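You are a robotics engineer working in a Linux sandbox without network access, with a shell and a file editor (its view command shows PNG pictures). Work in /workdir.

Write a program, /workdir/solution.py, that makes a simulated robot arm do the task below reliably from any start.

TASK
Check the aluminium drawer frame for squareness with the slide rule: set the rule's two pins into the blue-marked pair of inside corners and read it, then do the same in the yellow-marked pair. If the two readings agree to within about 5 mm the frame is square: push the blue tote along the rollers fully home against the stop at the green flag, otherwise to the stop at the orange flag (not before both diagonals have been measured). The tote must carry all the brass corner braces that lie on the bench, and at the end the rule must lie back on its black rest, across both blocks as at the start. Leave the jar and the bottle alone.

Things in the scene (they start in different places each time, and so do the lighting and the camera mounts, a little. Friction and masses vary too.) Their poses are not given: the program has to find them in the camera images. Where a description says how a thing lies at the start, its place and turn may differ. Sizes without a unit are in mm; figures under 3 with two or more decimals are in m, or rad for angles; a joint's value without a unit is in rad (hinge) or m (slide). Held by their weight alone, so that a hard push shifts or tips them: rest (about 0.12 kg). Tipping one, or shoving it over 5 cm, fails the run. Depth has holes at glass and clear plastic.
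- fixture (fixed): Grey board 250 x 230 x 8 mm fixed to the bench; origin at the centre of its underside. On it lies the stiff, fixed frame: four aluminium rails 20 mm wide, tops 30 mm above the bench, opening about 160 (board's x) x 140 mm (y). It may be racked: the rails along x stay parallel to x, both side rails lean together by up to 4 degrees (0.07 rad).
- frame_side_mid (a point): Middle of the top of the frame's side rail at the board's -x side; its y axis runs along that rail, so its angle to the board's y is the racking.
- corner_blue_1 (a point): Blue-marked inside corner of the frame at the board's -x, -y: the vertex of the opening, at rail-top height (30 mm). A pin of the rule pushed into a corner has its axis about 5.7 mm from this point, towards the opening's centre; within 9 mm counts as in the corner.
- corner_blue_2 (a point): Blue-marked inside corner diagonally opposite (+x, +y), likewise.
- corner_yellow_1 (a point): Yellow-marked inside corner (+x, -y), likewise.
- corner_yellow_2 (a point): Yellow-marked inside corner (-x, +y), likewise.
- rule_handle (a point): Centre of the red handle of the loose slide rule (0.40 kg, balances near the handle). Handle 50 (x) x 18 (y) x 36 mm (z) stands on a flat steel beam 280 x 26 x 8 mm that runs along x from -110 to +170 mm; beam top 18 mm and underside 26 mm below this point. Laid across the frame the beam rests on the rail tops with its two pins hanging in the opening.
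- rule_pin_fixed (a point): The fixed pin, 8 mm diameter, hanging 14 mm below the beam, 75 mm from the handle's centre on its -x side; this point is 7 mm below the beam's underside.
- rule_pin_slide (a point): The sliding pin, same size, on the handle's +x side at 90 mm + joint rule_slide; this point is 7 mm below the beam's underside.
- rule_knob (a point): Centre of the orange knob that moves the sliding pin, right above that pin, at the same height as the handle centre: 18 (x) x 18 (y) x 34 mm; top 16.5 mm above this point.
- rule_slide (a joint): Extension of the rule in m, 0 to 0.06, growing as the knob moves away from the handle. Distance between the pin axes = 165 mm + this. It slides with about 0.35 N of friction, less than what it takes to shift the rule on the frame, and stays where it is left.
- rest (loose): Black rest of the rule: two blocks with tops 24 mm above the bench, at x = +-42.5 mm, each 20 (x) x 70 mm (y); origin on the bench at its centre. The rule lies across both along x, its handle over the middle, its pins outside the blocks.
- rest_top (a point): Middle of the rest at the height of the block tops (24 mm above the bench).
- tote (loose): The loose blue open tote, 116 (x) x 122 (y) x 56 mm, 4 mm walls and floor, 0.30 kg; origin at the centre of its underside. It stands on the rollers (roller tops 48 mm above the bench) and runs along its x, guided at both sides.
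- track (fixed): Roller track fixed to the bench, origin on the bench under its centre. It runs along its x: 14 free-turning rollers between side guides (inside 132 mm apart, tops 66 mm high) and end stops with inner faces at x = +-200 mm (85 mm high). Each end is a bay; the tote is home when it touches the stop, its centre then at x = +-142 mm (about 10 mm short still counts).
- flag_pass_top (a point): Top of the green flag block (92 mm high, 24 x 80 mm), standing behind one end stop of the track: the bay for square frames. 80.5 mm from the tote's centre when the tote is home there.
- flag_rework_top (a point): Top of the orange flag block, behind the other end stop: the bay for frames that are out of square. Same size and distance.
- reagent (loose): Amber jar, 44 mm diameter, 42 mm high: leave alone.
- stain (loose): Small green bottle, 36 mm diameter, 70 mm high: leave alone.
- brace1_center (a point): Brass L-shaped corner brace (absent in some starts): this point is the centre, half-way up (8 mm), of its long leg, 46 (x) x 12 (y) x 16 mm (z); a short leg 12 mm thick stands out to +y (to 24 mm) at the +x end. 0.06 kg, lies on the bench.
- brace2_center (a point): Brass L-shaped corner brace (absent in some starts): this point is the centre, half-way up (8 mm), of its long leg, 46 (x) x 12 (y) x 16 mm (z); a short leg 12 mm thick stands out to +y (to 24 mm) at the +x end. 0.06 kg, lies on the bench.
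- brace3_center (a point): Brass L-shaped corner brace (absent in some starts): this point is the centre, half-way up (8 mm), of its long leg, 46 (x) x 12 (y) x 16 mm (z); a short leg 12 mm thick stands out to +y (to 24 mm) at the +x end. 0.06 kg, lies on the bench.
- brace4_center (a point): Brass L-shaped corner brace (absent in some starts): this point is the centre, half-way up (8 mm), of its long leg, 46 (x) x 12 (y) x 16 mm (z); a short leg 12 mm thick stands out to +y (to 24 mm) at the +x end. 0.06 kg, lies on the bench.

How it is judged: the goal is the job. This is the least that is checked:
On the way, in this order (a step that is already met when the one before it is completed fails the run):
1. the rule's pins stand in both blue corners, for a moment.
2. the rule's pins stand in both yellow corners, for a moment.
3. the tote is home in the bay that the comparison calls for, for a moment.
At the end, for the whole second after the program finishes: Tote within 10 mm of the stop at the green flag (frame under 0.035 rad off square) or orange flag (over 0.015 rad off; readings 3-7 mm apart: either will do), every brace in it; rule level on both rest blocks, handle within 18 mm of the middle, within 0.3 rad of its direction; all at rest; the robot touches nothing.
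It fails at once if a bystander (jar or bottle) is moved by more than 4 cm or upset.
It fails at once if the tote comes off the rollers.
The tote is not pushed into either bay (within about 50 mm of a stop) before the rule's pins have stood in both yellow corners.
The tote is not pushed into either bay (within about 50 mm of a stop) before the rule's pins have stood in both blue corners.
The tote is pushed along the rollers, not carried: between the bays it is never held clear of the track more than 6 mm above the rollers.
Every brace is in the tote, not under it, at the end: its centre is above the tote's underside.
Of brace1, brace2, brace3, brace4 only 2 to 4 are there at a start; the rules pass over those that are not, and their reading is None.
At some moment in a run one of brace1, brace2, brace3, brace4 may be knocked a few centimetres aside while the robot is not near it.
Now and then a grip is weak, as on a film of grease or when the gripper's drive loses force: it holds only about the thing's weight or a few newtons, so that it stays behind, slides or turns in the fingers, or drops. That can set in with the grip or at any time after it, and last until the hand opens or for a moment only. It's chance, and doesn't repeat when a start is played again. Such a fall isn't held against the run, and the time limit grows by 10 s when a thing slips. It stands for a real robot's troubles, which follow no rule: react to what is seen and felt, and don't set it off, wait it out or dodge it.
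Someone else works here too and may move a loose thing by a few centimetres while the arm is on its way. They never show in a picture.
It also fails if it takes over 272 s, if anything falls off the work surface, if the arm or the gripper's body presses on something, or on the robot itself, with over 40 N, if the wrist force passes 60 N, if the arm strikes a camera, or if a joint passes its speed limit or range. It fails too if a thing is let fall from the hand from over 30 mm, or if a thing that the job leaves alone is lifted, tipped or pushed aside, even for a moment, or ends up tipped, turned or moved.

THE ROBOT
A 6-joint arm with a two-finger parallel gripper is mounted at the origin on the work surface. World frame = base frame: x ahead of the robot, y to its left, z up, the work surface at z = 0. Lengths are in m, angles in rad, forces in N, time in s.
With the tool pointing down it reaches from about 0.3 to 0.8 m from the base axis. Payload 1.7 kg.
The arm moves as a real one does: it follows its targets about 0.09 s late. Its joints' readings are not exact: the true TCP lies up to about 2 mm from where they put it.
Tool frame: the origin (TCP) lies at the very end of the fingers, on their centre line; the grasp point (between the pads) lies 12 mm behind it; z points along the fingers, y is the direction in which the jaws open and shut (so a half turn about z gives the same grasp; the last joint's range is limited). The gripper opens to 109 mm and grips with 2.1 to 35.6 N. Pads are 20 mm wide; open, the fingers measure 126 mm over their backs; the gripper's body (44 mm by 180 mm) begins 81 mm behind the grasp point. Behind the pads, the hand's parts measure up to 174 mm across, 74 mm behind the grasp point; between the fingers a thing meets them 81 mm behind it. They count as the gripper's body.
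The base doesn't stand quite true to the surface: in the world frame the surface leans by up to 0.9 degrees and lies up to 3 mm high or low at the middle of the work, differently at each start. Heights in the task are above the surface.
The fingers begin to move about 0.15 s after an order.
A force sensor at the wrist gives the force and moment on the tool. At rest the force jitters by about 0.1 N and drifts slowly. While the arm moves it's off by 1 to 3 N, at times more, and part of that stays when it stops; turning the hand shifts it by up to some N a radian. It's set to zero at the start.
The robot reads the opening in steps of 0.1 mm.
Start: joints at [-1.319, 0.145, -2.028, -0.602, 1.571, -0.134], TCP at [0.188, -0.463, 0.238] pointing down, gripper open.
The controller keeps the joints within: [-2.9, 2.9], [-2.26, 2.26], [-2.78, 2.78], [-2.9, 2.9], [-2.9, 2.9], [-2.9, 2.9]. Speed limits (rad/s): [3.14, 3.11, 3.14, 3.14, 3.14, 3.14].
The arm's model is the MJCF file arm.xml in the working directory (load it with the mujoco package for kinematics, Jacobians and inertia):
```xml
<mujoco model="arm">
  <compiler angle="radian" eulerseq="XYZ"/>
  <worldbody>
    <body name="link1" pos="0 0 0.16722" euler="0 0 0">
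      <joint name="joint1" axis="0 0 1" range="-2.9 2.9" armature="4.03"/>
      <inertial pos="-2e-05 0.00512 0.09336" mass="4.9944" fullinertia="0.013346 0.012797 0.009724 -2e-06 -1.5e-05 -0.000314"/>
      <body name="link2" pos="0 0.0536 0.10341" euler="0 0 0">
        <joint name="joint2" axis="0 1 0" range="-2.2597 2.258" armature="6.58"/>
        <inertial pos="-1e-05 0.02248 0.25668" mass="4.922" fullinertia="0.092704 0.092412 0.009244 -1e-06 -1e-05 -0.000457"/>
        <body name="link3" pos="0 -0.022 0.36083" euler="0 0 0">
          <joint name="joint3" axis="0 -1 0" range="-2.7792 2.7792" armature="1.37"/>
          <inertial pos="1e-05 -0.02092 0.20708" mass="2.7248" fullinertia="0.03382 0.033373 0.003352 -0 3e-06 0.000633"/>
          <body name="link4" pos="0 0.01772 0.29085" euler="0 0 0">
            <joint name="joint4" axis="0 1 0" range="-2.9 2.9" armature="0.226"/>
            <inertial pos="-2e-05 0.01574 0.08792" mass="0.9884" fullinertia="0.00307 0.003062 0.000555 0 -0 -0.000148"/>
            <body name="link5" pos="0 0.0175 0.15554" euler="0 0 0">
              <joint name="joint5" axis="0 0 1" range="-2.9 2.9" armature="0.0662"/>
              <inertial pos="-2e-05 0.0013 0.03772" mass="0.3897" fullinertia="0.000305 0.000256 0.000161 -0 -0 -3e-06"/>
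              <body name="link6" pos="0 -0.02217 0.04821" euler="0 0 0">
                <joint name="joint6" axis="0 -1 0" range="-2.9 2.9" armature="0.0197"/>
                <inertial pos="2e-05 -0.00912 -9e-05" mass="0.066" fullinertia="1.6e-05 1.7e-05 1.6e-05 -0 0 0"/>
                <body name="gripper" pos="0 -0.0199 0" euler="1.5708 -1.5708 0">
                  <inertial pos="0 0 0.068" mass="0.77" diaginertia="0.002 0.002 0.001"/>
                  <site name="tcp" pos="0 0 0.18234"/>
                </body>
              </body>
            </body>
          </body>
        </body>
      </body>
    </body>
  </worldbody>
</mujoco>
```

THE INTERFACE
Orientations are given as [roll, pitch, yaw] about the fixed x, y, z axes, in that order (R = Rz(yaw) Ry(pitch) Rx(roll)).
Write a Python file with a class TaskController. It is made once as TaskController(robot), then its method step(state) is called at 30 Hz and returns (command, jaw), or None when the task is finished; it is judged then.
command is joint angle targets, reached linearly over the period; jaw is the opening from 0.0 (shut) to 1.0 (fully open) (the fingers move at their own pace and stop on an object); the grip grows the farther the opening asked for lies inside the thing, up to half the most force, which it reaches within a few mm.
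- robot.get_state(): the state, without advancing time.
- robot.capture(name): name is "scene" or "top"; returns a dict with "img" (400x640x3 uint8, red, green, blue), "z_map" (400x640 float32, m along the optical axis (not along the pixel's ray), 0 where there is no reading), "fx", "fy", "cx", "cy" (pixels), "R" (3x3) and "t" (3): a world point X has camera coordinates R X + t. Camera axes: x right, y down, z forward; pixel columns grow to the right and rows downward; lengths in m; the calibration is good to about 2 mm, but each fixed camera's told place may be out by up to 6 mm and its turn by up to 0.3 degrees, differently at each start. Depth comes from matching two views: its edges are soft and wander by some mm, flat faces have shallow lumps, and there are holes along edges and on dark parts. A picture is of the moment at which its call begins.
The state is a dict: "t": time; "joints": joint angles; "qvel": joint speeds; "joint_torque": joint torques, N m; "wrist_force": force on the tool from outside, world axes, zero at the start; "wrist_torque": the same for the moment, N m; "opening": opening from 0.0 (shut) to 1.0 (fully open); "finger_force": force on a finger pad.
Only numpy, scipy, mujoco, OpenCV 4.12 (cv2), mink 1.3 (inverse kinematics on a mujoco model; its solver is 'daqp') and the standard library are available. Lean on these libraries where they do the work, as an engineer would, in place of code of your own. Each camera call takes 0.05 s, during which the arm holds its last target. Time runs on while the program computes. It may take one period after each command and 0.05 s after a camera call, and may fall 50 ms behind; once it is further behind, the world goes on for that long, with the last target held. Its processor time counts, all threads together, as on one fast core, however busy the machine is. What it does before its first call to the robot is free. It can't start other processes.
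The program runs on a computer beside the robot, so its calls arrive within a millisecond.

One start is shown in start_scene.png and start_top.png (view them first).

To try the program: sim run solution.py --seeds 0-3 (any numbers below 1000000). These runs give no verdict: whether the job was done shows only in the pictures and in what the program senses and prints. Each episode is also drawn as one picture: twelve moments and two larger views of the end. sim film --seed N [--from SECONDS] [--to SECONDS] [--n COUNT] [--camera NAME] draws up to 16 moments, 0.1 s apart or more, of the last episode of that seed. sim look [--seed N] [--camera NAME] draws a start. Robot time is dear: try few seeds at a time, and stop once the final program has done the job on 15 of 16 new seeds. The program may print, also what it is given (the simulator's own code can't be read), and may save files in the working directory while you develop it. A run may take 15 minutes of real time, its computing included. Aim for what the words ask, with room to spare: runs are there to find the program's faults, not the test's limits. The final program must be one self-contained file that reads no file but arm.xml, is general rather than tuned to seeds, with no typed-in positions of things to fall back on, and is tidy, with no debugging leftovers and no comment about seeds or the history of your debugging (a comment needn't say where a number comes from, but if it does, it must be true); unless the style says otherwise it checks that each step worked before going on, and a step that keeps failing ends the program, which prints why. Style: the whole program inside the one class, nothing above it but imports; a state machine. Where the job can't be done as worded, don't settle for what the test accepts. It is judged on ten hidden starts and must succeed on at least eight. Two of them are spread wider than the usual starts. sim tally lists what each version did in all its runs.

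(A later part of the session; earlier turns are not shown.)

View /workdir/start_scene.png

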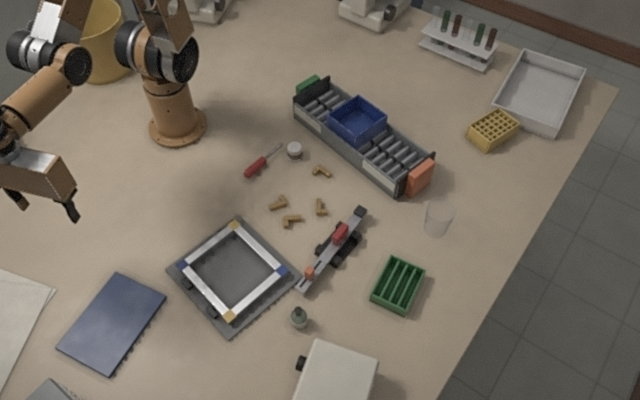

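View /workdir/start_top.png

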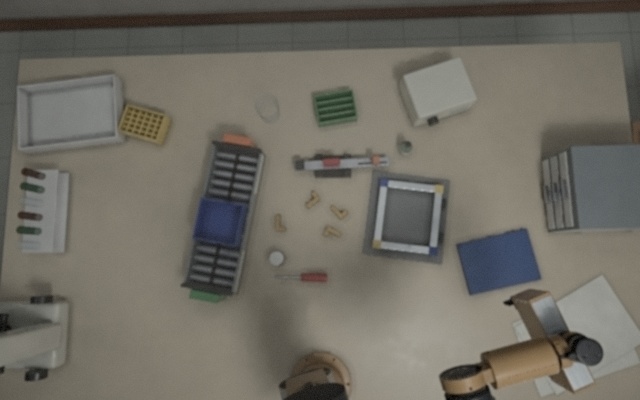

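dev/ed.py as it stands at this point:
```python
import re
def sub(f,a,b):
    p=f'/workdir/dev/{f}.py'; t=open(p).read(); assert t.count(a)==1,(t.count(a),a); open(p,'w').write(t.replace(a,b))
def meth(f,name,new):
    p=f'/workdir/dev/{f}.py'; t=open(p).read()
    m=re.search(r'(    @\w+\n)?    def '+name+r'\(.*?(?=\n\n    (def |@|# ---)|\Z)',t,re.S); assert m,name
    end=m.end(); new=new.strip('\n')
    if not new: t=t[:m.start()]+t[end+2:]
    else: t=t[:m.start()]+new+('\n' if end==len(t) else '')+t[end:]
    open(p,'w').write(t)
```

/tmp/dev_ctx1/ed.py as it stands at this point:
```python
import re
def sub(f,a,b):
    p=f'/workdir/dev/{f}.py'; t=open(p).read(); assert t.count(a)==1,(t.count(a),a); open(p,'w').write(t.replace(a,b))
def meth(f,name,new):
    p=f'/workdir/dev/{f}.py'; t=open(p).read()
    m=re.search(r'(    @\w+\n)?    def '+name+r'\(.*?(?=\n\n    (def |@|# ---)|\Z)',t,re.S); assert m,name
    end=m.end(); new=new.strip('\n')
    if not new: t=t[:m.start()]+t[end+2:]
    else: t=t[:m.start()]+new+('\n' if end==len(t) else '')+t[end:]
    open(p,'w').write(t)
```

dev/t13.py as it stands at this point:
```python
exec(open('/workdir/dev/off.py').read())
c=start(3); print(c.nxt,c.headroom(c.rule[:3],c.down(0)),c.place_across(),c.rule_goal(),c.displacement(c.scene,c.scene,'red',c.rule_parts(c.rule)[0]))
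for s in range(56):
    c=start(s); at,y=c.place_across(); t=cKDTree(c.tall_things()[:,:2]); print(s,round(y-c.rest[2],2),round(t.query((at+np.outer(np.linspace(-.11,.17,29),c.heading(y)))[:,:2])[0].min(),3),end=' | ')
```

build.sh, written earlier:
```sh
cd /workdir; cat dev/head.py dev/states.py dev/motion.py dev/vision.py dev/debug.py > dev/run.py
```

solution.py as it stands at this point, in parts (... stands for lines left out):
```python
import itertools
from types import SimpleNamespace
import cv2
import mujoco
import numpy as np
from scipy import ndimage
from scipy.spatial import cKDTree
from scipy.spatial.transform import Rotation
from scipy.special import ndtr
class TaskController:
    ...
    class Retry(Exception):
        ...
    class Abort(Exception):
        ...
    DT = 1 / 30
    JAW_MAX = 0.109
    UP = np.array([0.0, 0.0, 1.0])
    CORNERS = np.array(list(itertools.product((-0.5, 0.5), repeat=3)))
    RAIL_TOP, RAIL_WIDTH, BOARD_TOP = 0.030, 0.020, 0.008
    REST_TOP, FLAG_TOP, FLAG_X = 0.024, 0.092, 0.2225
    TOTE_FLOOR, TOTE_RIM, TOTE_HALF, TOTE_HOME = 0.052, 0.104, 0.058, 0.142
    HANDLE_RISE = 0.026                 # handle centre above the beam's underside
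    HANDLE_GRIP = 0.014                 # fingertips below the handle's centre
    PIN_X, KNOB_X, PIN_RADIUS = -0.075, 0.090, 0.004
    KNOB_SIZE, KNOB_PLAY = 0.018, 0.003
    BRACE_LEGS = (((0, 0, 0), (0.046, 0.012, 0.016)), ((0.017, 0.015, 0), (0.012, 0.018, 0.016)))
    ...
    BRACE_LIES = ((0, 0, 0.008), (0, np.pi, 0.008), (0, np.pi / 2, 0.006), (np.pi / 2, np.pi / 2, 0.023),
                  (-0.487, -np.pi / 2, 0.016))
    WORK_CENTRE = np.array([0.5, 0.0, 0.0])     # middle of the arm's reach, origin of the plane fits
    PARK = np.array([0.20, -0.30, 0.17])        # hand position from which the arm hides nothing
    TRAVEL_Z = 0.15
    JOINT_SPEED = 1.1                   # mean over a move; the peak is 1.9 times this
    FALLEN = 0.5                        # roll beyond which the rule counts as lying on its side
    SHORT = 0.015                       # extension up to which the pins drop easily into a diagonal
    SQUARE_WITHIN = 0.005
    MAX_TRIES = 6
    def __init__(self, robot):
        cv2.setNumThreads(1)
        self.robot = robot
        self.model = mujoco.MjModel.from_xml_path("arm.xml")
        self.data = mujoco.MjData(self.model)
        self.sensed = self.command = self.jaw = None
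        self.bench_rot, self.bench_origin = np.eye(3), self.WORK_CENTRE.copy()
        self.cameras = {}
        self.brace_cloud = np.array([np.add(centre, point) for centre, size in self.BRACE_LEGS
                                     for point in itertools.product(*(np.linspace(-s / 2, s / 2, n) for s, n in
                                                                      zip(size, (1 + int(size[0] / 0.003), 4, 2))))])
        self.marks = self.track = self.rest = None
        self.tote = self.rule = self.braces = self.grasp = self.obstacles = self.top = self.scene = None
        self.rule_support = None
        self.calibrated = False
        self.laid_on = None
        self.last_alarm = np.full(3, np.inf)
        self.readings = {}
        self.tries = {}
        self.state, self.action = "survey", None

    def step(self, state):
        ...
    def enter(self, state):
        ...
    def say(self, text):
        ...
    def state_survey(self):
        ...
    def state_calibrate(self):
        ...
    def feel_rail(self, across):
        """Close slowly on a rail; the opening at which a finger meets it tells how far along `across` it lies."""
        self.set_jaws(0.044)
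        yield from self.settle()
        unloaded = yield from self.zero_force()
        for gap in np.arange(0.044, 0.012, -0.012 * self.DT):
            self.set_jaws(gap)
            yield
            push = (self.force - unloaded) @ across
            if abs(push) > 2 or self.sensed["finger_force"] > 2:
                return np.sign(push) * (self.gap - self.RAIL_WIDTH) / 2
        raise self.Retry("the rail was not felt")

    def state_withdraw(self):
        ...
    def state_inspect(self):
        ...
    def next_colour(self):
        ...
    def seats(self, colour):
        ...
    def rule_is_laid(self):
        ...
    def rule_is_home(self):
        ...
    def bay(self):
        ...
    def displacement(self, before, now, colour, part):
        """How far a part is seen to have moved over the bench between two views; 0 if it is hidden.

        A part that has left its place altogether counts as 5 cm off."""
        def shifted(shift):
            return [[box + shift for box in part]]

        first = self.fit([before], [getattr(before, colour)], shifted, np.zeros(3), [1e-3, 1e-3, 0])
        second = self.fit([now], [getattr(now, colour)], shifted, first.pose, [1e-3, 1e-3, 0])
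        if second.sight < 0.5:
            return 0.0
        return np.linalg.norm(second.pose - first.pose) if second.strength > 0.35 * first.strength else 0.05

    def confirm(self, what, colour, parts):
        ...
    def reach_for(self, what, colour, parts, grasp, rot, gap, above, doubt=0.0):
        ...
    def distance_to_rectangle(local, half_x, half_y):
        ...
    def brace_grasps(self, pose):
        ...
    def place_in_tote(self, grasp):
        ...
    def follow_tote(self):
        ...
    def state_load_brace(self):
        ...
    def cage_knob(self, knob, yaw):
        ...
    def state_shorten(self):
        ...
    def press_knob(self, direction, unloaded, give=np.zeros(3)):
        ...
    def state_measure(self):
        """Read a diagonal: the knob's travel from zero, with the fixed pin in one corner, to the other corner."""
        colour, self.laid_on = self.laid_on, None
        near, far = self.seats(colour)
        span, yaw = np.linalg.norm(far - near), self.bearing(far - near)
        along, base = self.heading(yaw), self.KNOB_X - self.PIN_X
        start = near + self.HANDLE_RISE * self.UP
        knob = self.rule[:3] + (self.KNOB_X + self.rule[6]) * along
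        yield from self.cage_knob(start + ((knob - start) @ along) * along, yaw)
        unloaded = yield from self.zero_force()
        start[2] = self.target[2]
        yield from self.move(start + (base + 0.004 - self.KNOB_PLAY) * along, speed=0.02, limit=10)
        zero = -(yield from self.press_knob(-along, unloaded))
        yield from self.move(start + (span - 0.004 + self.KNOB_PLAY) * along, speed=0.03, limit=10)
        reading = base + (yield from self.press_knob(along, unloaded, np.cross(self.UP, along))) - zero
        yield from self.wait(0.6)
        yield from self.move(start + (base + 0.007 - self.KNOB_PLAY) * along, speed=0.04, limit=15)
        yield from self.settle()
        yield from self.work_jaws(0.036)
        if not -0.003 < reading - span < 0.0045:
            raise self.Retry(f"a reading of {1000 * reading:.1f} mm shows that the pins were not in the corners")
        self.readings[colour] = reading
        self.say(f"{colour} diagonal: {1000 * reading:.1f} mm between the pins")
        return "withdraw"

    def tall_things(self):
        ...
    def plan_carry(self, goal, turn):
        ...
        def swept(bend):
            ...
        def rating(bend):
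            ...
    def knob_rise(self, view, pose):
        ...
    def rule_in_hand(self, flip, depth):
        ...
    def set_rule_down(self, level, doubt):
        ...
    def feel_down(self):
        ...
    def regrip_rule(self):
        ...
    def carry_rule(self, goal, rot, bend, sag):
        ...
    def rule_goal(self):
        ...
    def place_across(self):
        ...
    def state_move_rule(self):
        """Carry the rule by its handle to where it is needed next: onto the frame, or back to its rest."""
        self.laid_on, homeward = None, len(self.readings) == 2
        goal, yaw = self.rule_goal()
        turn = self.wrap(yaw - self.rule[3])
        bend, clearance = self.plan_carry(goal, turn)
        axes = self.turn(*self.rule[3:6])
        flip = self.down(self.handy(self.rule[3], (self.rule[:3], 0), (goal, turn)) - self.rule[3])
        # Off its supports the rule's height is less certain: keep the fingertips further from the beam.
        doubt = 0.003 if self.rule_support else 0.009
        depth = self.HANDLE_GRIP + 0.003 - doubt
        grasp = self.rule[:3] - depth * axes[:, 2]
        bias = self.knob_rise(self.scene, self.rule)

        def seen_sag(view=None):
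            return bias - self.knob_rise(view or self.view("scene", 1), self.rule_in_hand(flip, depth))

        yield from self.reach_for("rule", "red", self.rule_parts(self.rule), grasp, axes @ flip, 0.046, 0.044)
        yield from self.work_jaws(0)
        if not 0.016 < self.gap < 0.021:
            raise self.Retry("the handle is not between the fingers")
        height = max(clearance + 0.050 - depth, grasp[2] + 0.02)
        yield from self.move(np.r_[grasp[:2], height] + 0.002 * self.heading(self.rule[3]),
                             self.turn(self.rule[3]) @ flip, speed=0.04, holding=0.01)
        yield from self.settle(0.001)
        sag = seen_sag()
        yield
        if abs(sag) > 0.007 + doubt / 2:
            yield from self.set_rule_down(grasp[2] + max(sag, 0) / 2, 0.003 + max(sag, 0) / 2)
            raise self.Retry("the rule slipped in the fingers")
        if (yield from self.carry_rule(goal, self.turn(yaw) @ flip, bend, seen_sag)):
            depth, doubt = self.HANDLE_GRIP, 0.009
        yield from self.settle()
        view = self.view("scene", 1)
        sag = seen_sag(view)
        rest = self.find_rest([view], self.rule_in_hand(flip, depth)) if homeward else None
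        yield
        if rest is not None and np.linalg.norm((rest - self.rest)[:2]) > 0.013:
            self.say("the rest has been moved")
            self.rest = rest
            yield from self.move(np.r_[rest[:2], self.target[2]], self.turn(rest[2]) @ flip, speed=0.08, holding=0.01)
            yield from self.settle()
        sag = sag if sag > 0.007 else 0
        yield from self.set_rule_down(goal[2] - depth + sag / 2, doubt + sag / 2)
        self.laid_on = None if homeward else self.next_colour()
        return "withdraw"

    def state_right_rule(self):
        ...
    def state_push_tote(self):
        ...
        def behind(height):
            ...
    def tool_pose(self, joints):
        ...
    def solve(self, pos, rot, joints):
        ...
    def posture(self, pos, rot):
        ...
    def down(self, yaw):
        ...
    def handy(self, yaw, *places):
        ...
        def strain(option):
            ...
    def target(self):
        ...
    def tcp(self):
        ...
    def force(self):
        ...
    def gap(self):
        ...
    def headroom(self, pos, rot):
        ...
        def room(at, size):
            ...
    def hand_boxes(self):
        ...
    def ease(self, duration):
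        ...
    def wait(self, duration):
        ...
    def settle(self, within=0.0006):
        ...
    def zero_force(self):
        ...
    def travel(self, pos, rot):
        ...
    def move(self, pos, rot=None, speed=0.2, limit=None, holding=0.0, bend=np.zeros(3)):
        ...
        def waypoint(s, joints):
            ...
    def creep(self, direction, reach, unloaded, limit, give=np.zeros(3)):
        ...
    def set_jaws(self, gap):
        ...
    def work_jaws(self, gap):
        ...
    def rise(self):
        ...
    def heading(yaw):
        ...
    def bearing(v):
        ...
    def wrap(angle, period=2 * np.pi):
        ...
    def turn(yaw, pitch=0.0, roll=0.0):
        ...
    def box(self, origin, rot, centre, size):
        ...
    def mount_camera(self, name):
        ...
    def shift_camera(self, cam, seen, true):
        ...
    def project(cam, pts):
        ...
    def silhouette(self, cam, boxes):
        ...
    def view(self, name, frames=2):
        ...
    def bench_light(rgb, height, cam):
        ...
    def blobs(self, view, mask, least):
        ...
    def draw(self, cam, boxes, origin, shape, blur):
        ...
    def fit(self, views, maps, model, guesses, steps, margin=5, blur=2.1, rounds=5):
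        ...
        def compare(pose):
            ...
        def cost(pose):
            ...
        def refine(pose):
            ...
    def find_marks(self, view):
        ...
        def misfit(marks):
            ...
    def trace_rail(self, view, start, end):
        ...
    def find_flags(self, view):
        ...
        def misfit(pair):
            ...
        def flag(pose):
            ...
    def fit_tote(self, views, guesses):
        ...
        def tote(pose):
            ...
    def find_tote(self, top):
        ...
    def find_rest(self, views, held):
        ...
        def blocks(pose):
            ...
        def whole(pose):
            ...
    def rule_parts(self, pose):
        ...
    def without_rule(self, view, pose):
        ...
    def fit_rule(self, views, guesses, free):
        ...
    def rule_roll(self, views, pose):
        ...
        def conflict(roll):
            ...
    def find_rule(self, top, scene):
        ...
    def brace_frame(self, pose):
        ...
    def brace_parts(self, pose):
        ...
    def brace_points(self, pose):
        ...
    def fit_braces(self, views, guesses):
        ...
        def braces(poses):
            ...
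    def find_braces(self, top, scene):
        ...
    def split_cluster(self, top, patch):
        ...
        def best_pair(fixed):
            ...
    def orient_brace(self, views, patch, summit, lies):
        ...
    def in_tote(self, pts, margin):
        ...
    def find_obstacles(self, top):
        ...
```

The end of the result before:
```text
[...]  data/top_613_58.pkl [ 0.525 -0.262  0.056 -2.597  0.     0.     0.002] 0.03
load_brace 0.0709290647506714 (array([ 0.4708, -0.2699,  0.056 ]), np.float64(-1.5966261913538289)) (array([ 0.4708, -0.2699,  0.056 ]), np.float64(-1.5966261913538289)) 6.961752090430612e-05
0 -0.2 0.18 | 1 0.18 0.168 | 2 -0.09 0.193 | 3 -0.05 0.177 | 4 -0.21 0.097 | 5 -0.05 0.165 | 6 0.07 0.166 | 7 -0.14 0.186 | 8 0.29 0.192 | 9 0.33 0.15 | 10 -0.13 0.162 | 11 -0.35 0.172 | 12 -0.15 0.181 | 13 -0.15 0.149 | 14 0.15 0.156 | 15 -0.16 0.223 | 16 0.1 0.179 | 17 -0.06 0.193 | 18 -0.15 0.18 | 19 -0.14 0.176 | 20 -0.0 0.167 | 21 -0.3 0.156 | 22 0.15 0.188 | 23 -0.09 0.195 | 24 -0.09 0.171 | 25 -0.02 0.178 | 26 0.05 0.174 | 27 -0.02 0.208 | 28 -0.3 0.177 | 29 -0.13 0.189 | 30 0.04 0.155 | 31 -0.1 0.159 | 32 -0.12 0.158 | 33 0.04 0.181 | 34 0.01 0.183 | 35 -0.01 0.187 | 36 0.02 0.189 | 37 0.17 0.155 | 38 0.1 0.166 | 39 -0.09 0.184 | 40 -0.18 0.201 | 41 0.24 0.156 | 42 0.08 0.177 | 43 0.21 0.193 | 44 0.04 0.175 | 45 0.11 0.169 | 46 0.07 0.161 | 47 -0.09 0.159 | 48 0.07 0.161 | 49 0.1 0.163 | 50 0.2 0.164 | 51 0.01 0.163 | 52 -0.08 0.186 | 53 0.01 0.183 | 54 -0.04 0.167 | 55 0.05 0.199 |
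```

```bash
cd /workdir && md5sum solution.py && time sim run solution.py --seeds 100-103 2>&1 | tee dev/f1.txt
```

```text
7622ce1555bd35c0f32f52fe7f22f7d3  solution.py
seed 100: ran (172.82 s, 5.78 s of it while the program computed)
  peaks (forces smoothed over 0.04 s; joint_speed as a share of its limit): {'wrist_N': 28.38, 'joint_speed': 0.66}; upsets: ['brace4 knocked at 11.9 s']
  printed:
    [ 28.6 s] brace put in the tote, 3 more seen outside it
    [ 40.2 s] brace put in the tote, 2 more seen outside it
    [ 45.8 s] load_brace: the brace has been moved
    [ 53.1 s] load_brace: the thing slipped out of the fingers
    [ 64.6 s] brace put in the tote, 1 more seen outside it
    [ 76.4 s] brace put in the tote, 0 more seen outside it
    [113.8 s] blue diagonal: 194.9 mm between the pins
    [143.5 s] yellow diagonal: 208.1 mm between the pins
    [158.8 s] readings 13.2 mm apart: tote to the orange flag
    [171.3 s] done: braces loaded, rule on its rest, tote home
seed 101: ran (133.57 s, 2.58 s of it while the program computed)
  peaks (forces smoothed over 0.04 s; joint_speed as a share of its limit): {'wrist_N': 29.69, 'joint_speed': 0.65}; upsets: ['brace3 knocked at 29.6 s']
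  printed:
    [ 28.1 s] brace put in the tote, 1 more seen outside it
    [ 40.0 s] brace put in the tote, 0 more seen outside it
    [ 72.1 s] blue diagonal: 204.5 mm between the pins
    [102.7 s] yellow diagonal: 198.8 mm between the pins
    [120.1 s] readings 5.7 mm apart: tote to the orange flag
    [132.1 s] done: braces loaded, rule on its rest, tote home
seed 102: ran (160.45 s, 3.5 s of it while the program computed)
  peaks (forces smoothed over 0.04 s; joint_speed as a share of its limit): {'wrist_N': 15.24, 'joint_speed': 0.66}; upsets: ['brace3 knocked at 10.5 s', 'brace1 was moved 26 mm at 20.5 s']
  printed:
    [ 28.2 s] brace put in the tote, 3 more seen outside it
    [ 39.8 s] brace put in the tote, 2 more seen outside it
    [ 52.0 s] brace put in the tote, 1 more seen outside it
    [ 62.8 s] brace put in the tote, 0 more seen outside it
    [100.8 s] blue diagonal: 199.1 mm between the pins
    [130.5 s] yellow diagonal: 204.3 mm between the pins
    [146.8 s] readings 5.2 mm apart: tote to the orange flag
    [158.9 s] done: braces loaded, rule on its rest, tote home
seed 103: ran (186.42 s, 4.23 s of it while the program computed)
  peaks (forces smoothed over 0.04 s; joint_speed as a share of its limit): {'wrist_N': 11.68, 'joint_speed': 0.65}; upsets: ['brace1 was moved 18 mm at 6.9 s', 'brace3 knocked at 24.5 s']
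  printed:
    [ 28.3 s] brace put in the tote, 3 more seen outside it
    [ 39.5 s] brace put in the tote, 2 more seen outside it
    [ 51.4 s] brace put in the tote, 1 more seen outside it
    [ 62.8 s] brace put in the tote, 0 more seen outside it
    [102.0 s] blue diagonal: 196.6 mm between the pins
    [119.1 s] measure: the rule has been moved
    [132.4 s] measure: the rule has been moved
    [158.7 s] yellow diagonal: 206.6 mm between the pins
    [174.2 s] readings 10.0 mm apart: tote to the orange flag
    [185.0 s] done: braces loaded, rule on its rest, tote home
seed 100 drawn, picture: /workdir/pics/film_93_100.png
seed 101 drawn, picture: /workdir/pics/film_93_101.png
seed 102 drawn, picture: /workdir/pics/film_93_102.png
seed 103 drawn, picture: /workdir/pics/film_93_103.png
4 run

real	12m17.272s
user	0m0.088s
sys	0m0.022s
```

View /workdir/pics/film_93_103.png

```bash
cd /workdir && cat > dev/ends.py <<'E'
import cv2,sys,glob,numpy as np
fs=sys.argv[1:]; T=[cv2.imread(f)[675:] for f in fs]
cv2.imwrite('pics/ends.png',np.vstack(T))
E
python dev/ends.py pics/film_93_10[012].png; sim film --seed 103 --from 112 --to 142 --n 16 --camera scene
```

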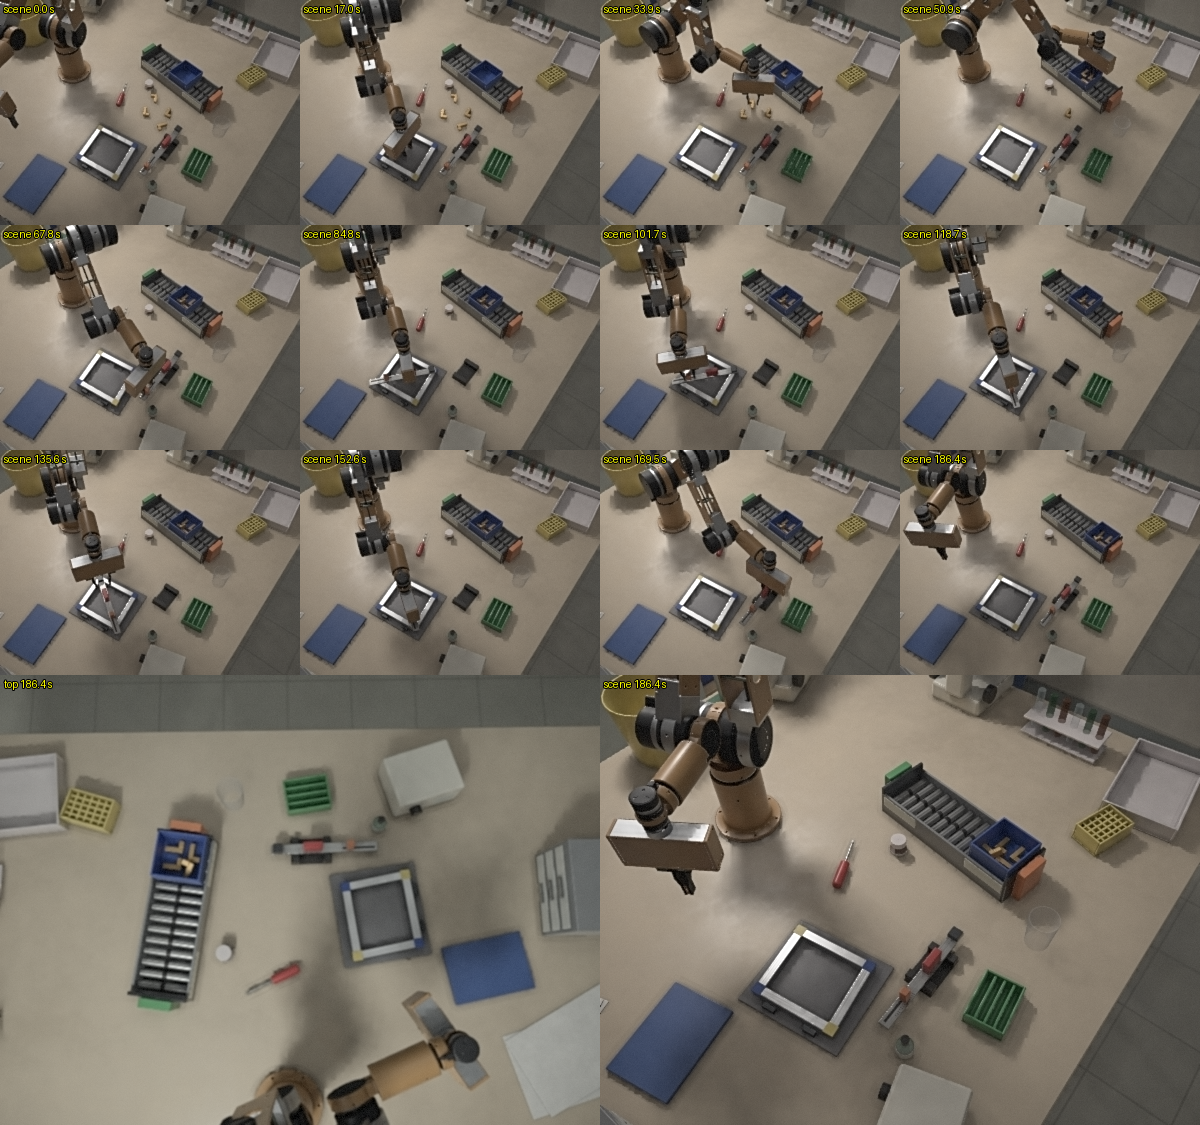

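```text
picture: /workdir/pics/part_4_103.png
```

```bash
cd /workdir && grep -B5 "measure: the rule has been moved" dev/o4.txt | cut -c1-160; echo; grep -h " part " dev/o[3-6].txt | sed 's/[][]/ /g' | awk '{d=sqrt($4*$4+$5*$5); printf "%.4f z=%s sight=%s str=%s score=%s\n", d,$3,$7,$8,$9}' | sort -r | head -40;  grep -h " part " dev/o[3-6].txt | wc -l
```

View /workdir/pics/ends.png

```text
        98.6 laid [[ 0.0036  0.0005  0.026 ] [ 0.1757 -0.0007  0.026 ]]
        98.6 wall 381 69
        98.6 -> measure
       100.3    part 0.1484 [ 0.004  -0.0138  0.    ] 0.0001 0.2230 0.0041
       100.3    part 0.1484 [ 0.0076 -0.0051  0.    ] 0.5027 0.4666 0.9487
    [100.4 s] measure: the rule has been moved

0.0283 z=0.1483 sight=0.0016 str=0.7941 score=0.1028
0.0214 z=0.0245 sight=0.2481 str=0.0394 score=0.4041
0.0208 z=0.1513 sight=1.0000 str=0.7031 score=0.6075
0.0197 z=0.1486 sight=0.0004 str=0.7527 score=0.0610
0.0144 z=0.1484 sight=0.0001 str=0.2230 score=0.0041
0.0131 z=0.1484 sight=0.0032 str=1.0075 score=0.3822
0.0131 z=0.0852 sight=0.0469 str=0.3696 score=0.7299
0.0130 z=0.0851 sight=0.0050 str=0.4259 score=0.6288
0.0130 z=0.0263 sight=0.2735 str=0.3499 score=0.8276
0.0124 z=0.0850 sight=0.0020 str=0.6078 score=0.7469
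0.0113 z=0.1483 sight=0.4763 str=0.3264 score=0.8645
0.0111 z=0.0244 sight=0.0003 str=4.3689 score=0.0902
0.0101 z=0.1485 sight=0.4410 str=0.4233 score=0.9558
0.0099 z=0.0851 sight=0.0046 str=1.8278 score=0.8148
0.0092 z=0.1485 sight=0.4072 str=0.3255 score=0.9594
0.0092 z=0.1484 sight=0.5027 str=0.4666 score=0.9487
0.0090 z=0.0851 sight=0.0164 str=0.1232 score=0.1110
0.0080 z=0.0782 sight=0.6057 str=0.6579 score=0.9760
0.0078 z=0.0812 sight=0.6402 str=1.1515 score=0.9654
0.0077 z=0.0790 sight=0.6020 str=0.6434 score=0.9758
0.0077 z=0.0790 sight=0.6020 str=0.6434 score=0.9758
0.0076 z=0.0247 sight=0.7997 str=0.6877 score=0.5666
0.0075 z=0.0812 sight=0.6347 str=1.1591 score=0.9658
0.0074 z=0.0811 sight=0.7025 str=0.9797 score=0.9510
0.0072 z=0.0811 sight=0.7078 str=0.9686 score=0.9539
0.0070 z=0.0812 sight=0.6370 str=1.1453 score=0.9638
0.0069 z=0.0249 sight=0.7942 str=0.8312 score=0.9695
0.0067 z=0.0811 sight=0.7182 str=0.9397 score=0.9549
0.0066 z=0.0809 sight=0.7813 str=0.9144 score=0.9533
0.0061 z=0.0811 sight=0.7296 str=0.9784 score=0.9634
0.0058 z=0.0797 sight=0.7612 str=0.9055 score=0.9769
0.0057 z=0.1485 sight=0.0007 str=0.6188 score=0.2969
0.0057 z=0.0797 sight=0.7597 str=0.9201 score=0.9773
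0.0055 z=0.0868 sight=0.9770 str=0.7855 score=0.9436
0.0052 z=0.1481 sight=0.0026 str=0.8445 score=0.1810
0.0052 z=0.0868 sight=0.9672 str=0.7831 score=0.9511
0.0052 z=0.0868 sight=0.9641 str=0.8040 score=0.9472
0.0052 z=0.0852 sight=0.0046 str=2.4799 score=0.8350
0.0052 z=0.0790 sight=0.8222 str=0.8433 score=0.9677
0.0052 z=0.0650 sight=0.0151 str=0.1126 score=0.3179
553
```

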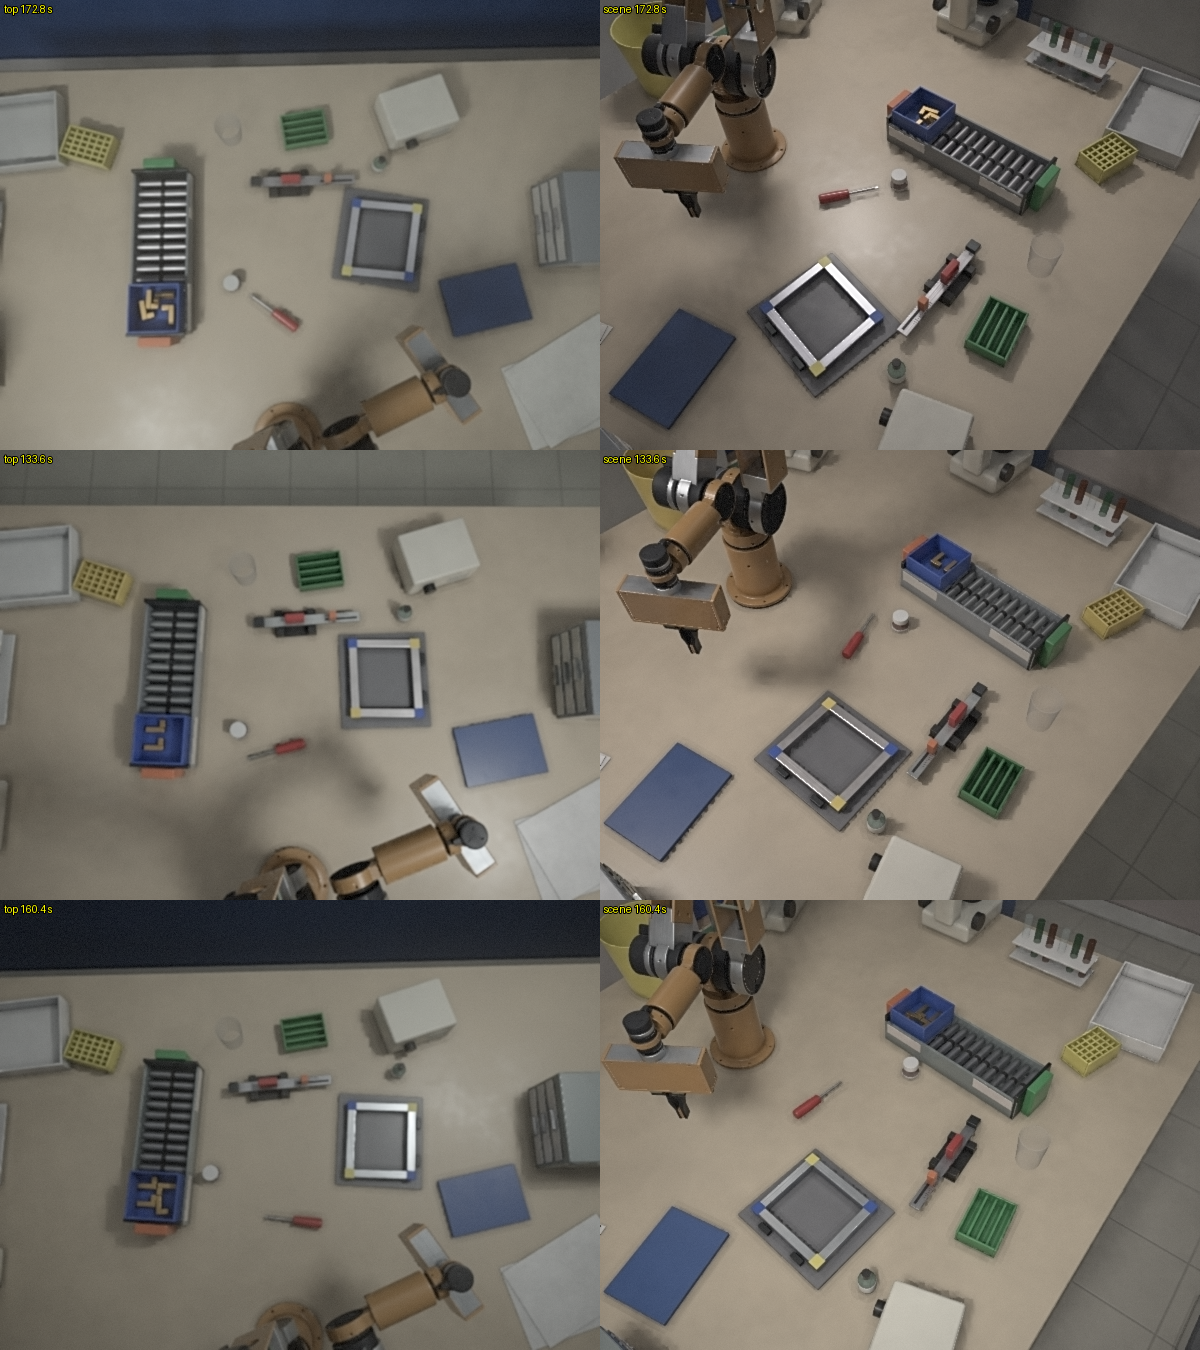

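```bash
cd /workdir && python - <<'E'
import sys; sys.path.insert(0,'dev'); from ed import *
sub('states','''        return np.linalg.norm(second.pose - first.pose) if second.strength > 0.35 * first.strength else 0.05
''','''        if second.strength < 0.35 * second.sight * first.strength:
            return 0.05
        # A part that is partly hidden seems to shift away from what hides it: allow for that.
        return np.linalg.norm(second.pose - first.pose) - 0.012 * (1 - second.sight)
''')
sub('states','seems to shift away from what hides it: allow for that.','seems to shift by some millimetres: allow for that.')
sub('states','''        colour, self.laid_on = self.laid_on, None
''','''        colour = self.laid_on
''')
sub('states','''        unloaded = yield from self.zero_force()
        start[2] = self.target[2]
''','''        self.laid_on = None
        unloaded = yield from self.zero_force()
        start[2] = self.target[2]
''')
E
sh dev/build.sh; python dev/t13.py | head -1; md5sum solution.py; time sim run solution.py --seeds 104-107 2>&1 | tee dev/f2.txt;  time sim run solution.py --seeds 108-111 2>&1 | tee dev/f3.txt
```

```text
load_brace 0.0709290647506714 (array([ 0.4708, -0.2699,  0.056 ]), np.float64(-1.5966261913538289)) (array([ 0.4708, -0.2699,  0.056 ]), np.float64(-1.5966261913538289)) 6.961680018816069e-05
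c67b441565e9a7f71028437d4bdf1957  solution.py
seed 104: ran (162.62 s, 3.3 s of it while the program computed)
  peaks (forces smoothed over 0.04 s; joint_speed as a share of its limit): {'wrist_N': 13.18, 'joint_speed': 0.66}; upsets: ['brace1 knocked at 28.6 s']
  printed:
    [ 27.4 s] brace put in the tote, 2 more seen outside it
    [ 39.1 s] brace put in the tote, 1 more seen outside it
    [ 51.2 s] brace put in the tote, 0 more seen outside it
    [ 88.7 s] blue diagonal: 203.4 mm between the pins
    [117.6 s] yellow diagonal: 199.9 mm between the pins
    [132.9 s] move_rule: the rule slipped in the fingers
    [148.5 s] readings 3.4 mm apart: tote to the green flag
    [161.1 s] done: braces loaded, rule on its rest, tote home
seed 105: ran (132.49 s, 2.66 s of it while the program computed)
  peaks (forces smoothed over 0.04 s; joint_speed as a share of its limit): {'wrist_N': 25.2, 'joint_speed': 0.66}; upsets: ['brace1 was moved 29 mm at 19.2 s', 'brace1 knocked at 31.2 s']
  printed:
    [ 19.9 s] load_brace: the brace has been moved
    [ 29.9 s] brace put in the tote, 1 more seen outside it
    [ 42.3 s] brace put in the tote, 0 more seen outside it
    [ 72.0 s] blue diagonal: 203.1 mm between the pins
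    [102.3 s] yellow diagonal: 200.3 mm between the pins
    [118.6 s] readings 2.9 mm apart: tote to the green flag
    [131.0 s] done: braces loaded, rule on its rest, tote home
seed 106: ran (153.91 s, 3.17 s of it while the program computed)
  peaks (forces smoothed over 0.04 s; joint_speed as a share of its limit): {'wrist_N': 13.32, 'joint_speed': 0.66}; upsets: ['brace2 knocked at 43.6 s']
  printed:
    [ 28.1 s] brace put in the tote, 3 more seen outside it
    [ 40.6 s] brace put in the tote, 2 more seen outside it
    [ 51.6 s] brace put in the tote, 1 more seen outside it
    [ 63.2 s] brace put in the tote, 0 more seen outside it
    [ 92.6 s] blue diagonal: 195.0 mm between the pins
    [124.1 s] yellow diagonal: 208.0 mm between the pins
    [140.6 s] readings 13.0 mm apart: tote to the orange flag
    [152.4 s] done: braces loaded, rule on its rest, tote home
seed 107: ran (128.86 s, 2.66 s of it while the program computed)
  peaks (forces smoothed over 0.04 s; joint_speed as a share of its limit): {'wrist_N': 18.98, 'joint_speed': 0.66}; upsets: ['brace1 knocked at 49.7 s']
  printed:
    [ 27.6 s] brace put in the tote, 1 more seen outside it
    [ 39.2 s] brace put in the tote, 0 more seen outside it
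    [ 69.3 s] blue diagonal: 201.8 mm between the pins
    [100.1 s] yellow diagonal: 201.6 mm between the pins
    [115.4 s] readings 0.2 mm apart: tote to the green flag
    [127.3 s] done: braces loaded, rule on its rest, tote home
seed 104 drawn, picture: /workdir/pics/film_97_104.png
seed 105 drawn, picture: /workdir/pics/film_97_105.png
seed 106 drawn, picture: /workdir/pics/film_97_106.png
seed 107 drawn, picture: /workdir/pics/film_97_107.png
4 run
seed 108: ran (127.17 s, 2.6 s of it while the program computed)
  peaks (forces smoothed over 0.04 s; joint_speed as a share of its limit): {'wrist_N': 12.34, 'joint_speed': 0.66}; upsets: ['brace1 was moved 27 mm at 18.9 s', 'brace1 knocked at 52.2 s']
  printed:
    [ 26.9 s] brace put in the tote, 1 more seen outside it
    [ 38.1 s] brace put in the tote, 0 more seen outside it
    [ 68.3 s] blue diagonal: 205.2 mm between the pins
    [ 99.4 s] yellow diagonal: 198.0 mm between the pins
    [115.2 s] readings 7.1 mm apart: tote to the orange flag
    [125.7 s] done: braces loaded, rule on its rest, tote home
seed 109: ran (137.64 s, 3.21 s of it while the program computed)
  peaks (forces smoothed over 0.04 s; joint_speed as a share of its limit): {'wrist_N': 12.73, 'joint_speed': 0.66}
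  printed:
    [ 27.2 s] brace put in the tote, 2 more seen outside it
    [ 39.1 s] brace put in the tote, 1 more seen outside it
    [ 50.4 s] brace put in the tote, 0 more seen outside it
    [ 80.1 s] blue diagonal: 200.2 mm between the pins
    [109.4 s] yellow diagonal: 203.1 mm between the pins
    [124.8 s] readings 2.8 mm apart: tote to the green flag
    [136.0 s] done: braces loaded, rule on its rest, tote home
seed 110: ran (152.26 s, 2.77 s of it while the program computed)
  peaks (forces smoothed over 0.04 s; joint_speed as a share of its limit): {'wrist_N': 11.48, 'joint_speed': 0.65}; upsets: ['brace3 knocked at 52.8 s']
  printed:
    [ 27.4 s] brace put in the tote, 2 more seen outside it
    [ 39.9 s] brace put in the tote, 1 more seen outside it
    [ 51.4 s] brace put in the tote, 0 more seen outside it
    [ 91.0 s] blue diagonal: 205.2 mm between the pins
    [122.0 s] yellow diagonal: 198.1 mm between the pins
    [138.0 s] readings 7.1 mm apart: tote to the orange flag
    [150.8 s] done: braces loaded, rule on its rest, tote home
seed 111: ran (131.82 s, 2.77 s of it while the program computed)
  peaks (forces smoothed over 0.04 s; joint_speed as a share of its limit): {'wrist_N': 13.43, 'joint_speed': 0.66}; upsets: ['brace1 knocked at 12.4 s']
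  printed:
    [ 26.4 s] brace put in the tote, 1 more seen outside it
    [ 37.5 s] brace put in the tote, 0 more seen outside it
    [ 74.3 s] blue diagonal: 197.9 mm between the pins
    [103.4 s] yellow diagonal: 205.3 mm between the pins
    [119.9 s] readings 7.5 mm apart: tote to the orange flag
    [130.3 s] done: braces loaded, rule on its rest, tote home
seed 108 drawn, picture: /workdir/pics/film_101_108.png
seed 109 drawn, picture: /workdir/pics/film_101_109.png
seed 110 drawn, picture: /workdir/pics/film_101_110.png
seed 111 drawn, picture: /workdir/pics/film_101_111.png
4 run

real	9m38.405s
user	0m0.105s
sys	0m0.030s

real	8m56.082s
user	0m0.115s
sys	0m0.042s
```

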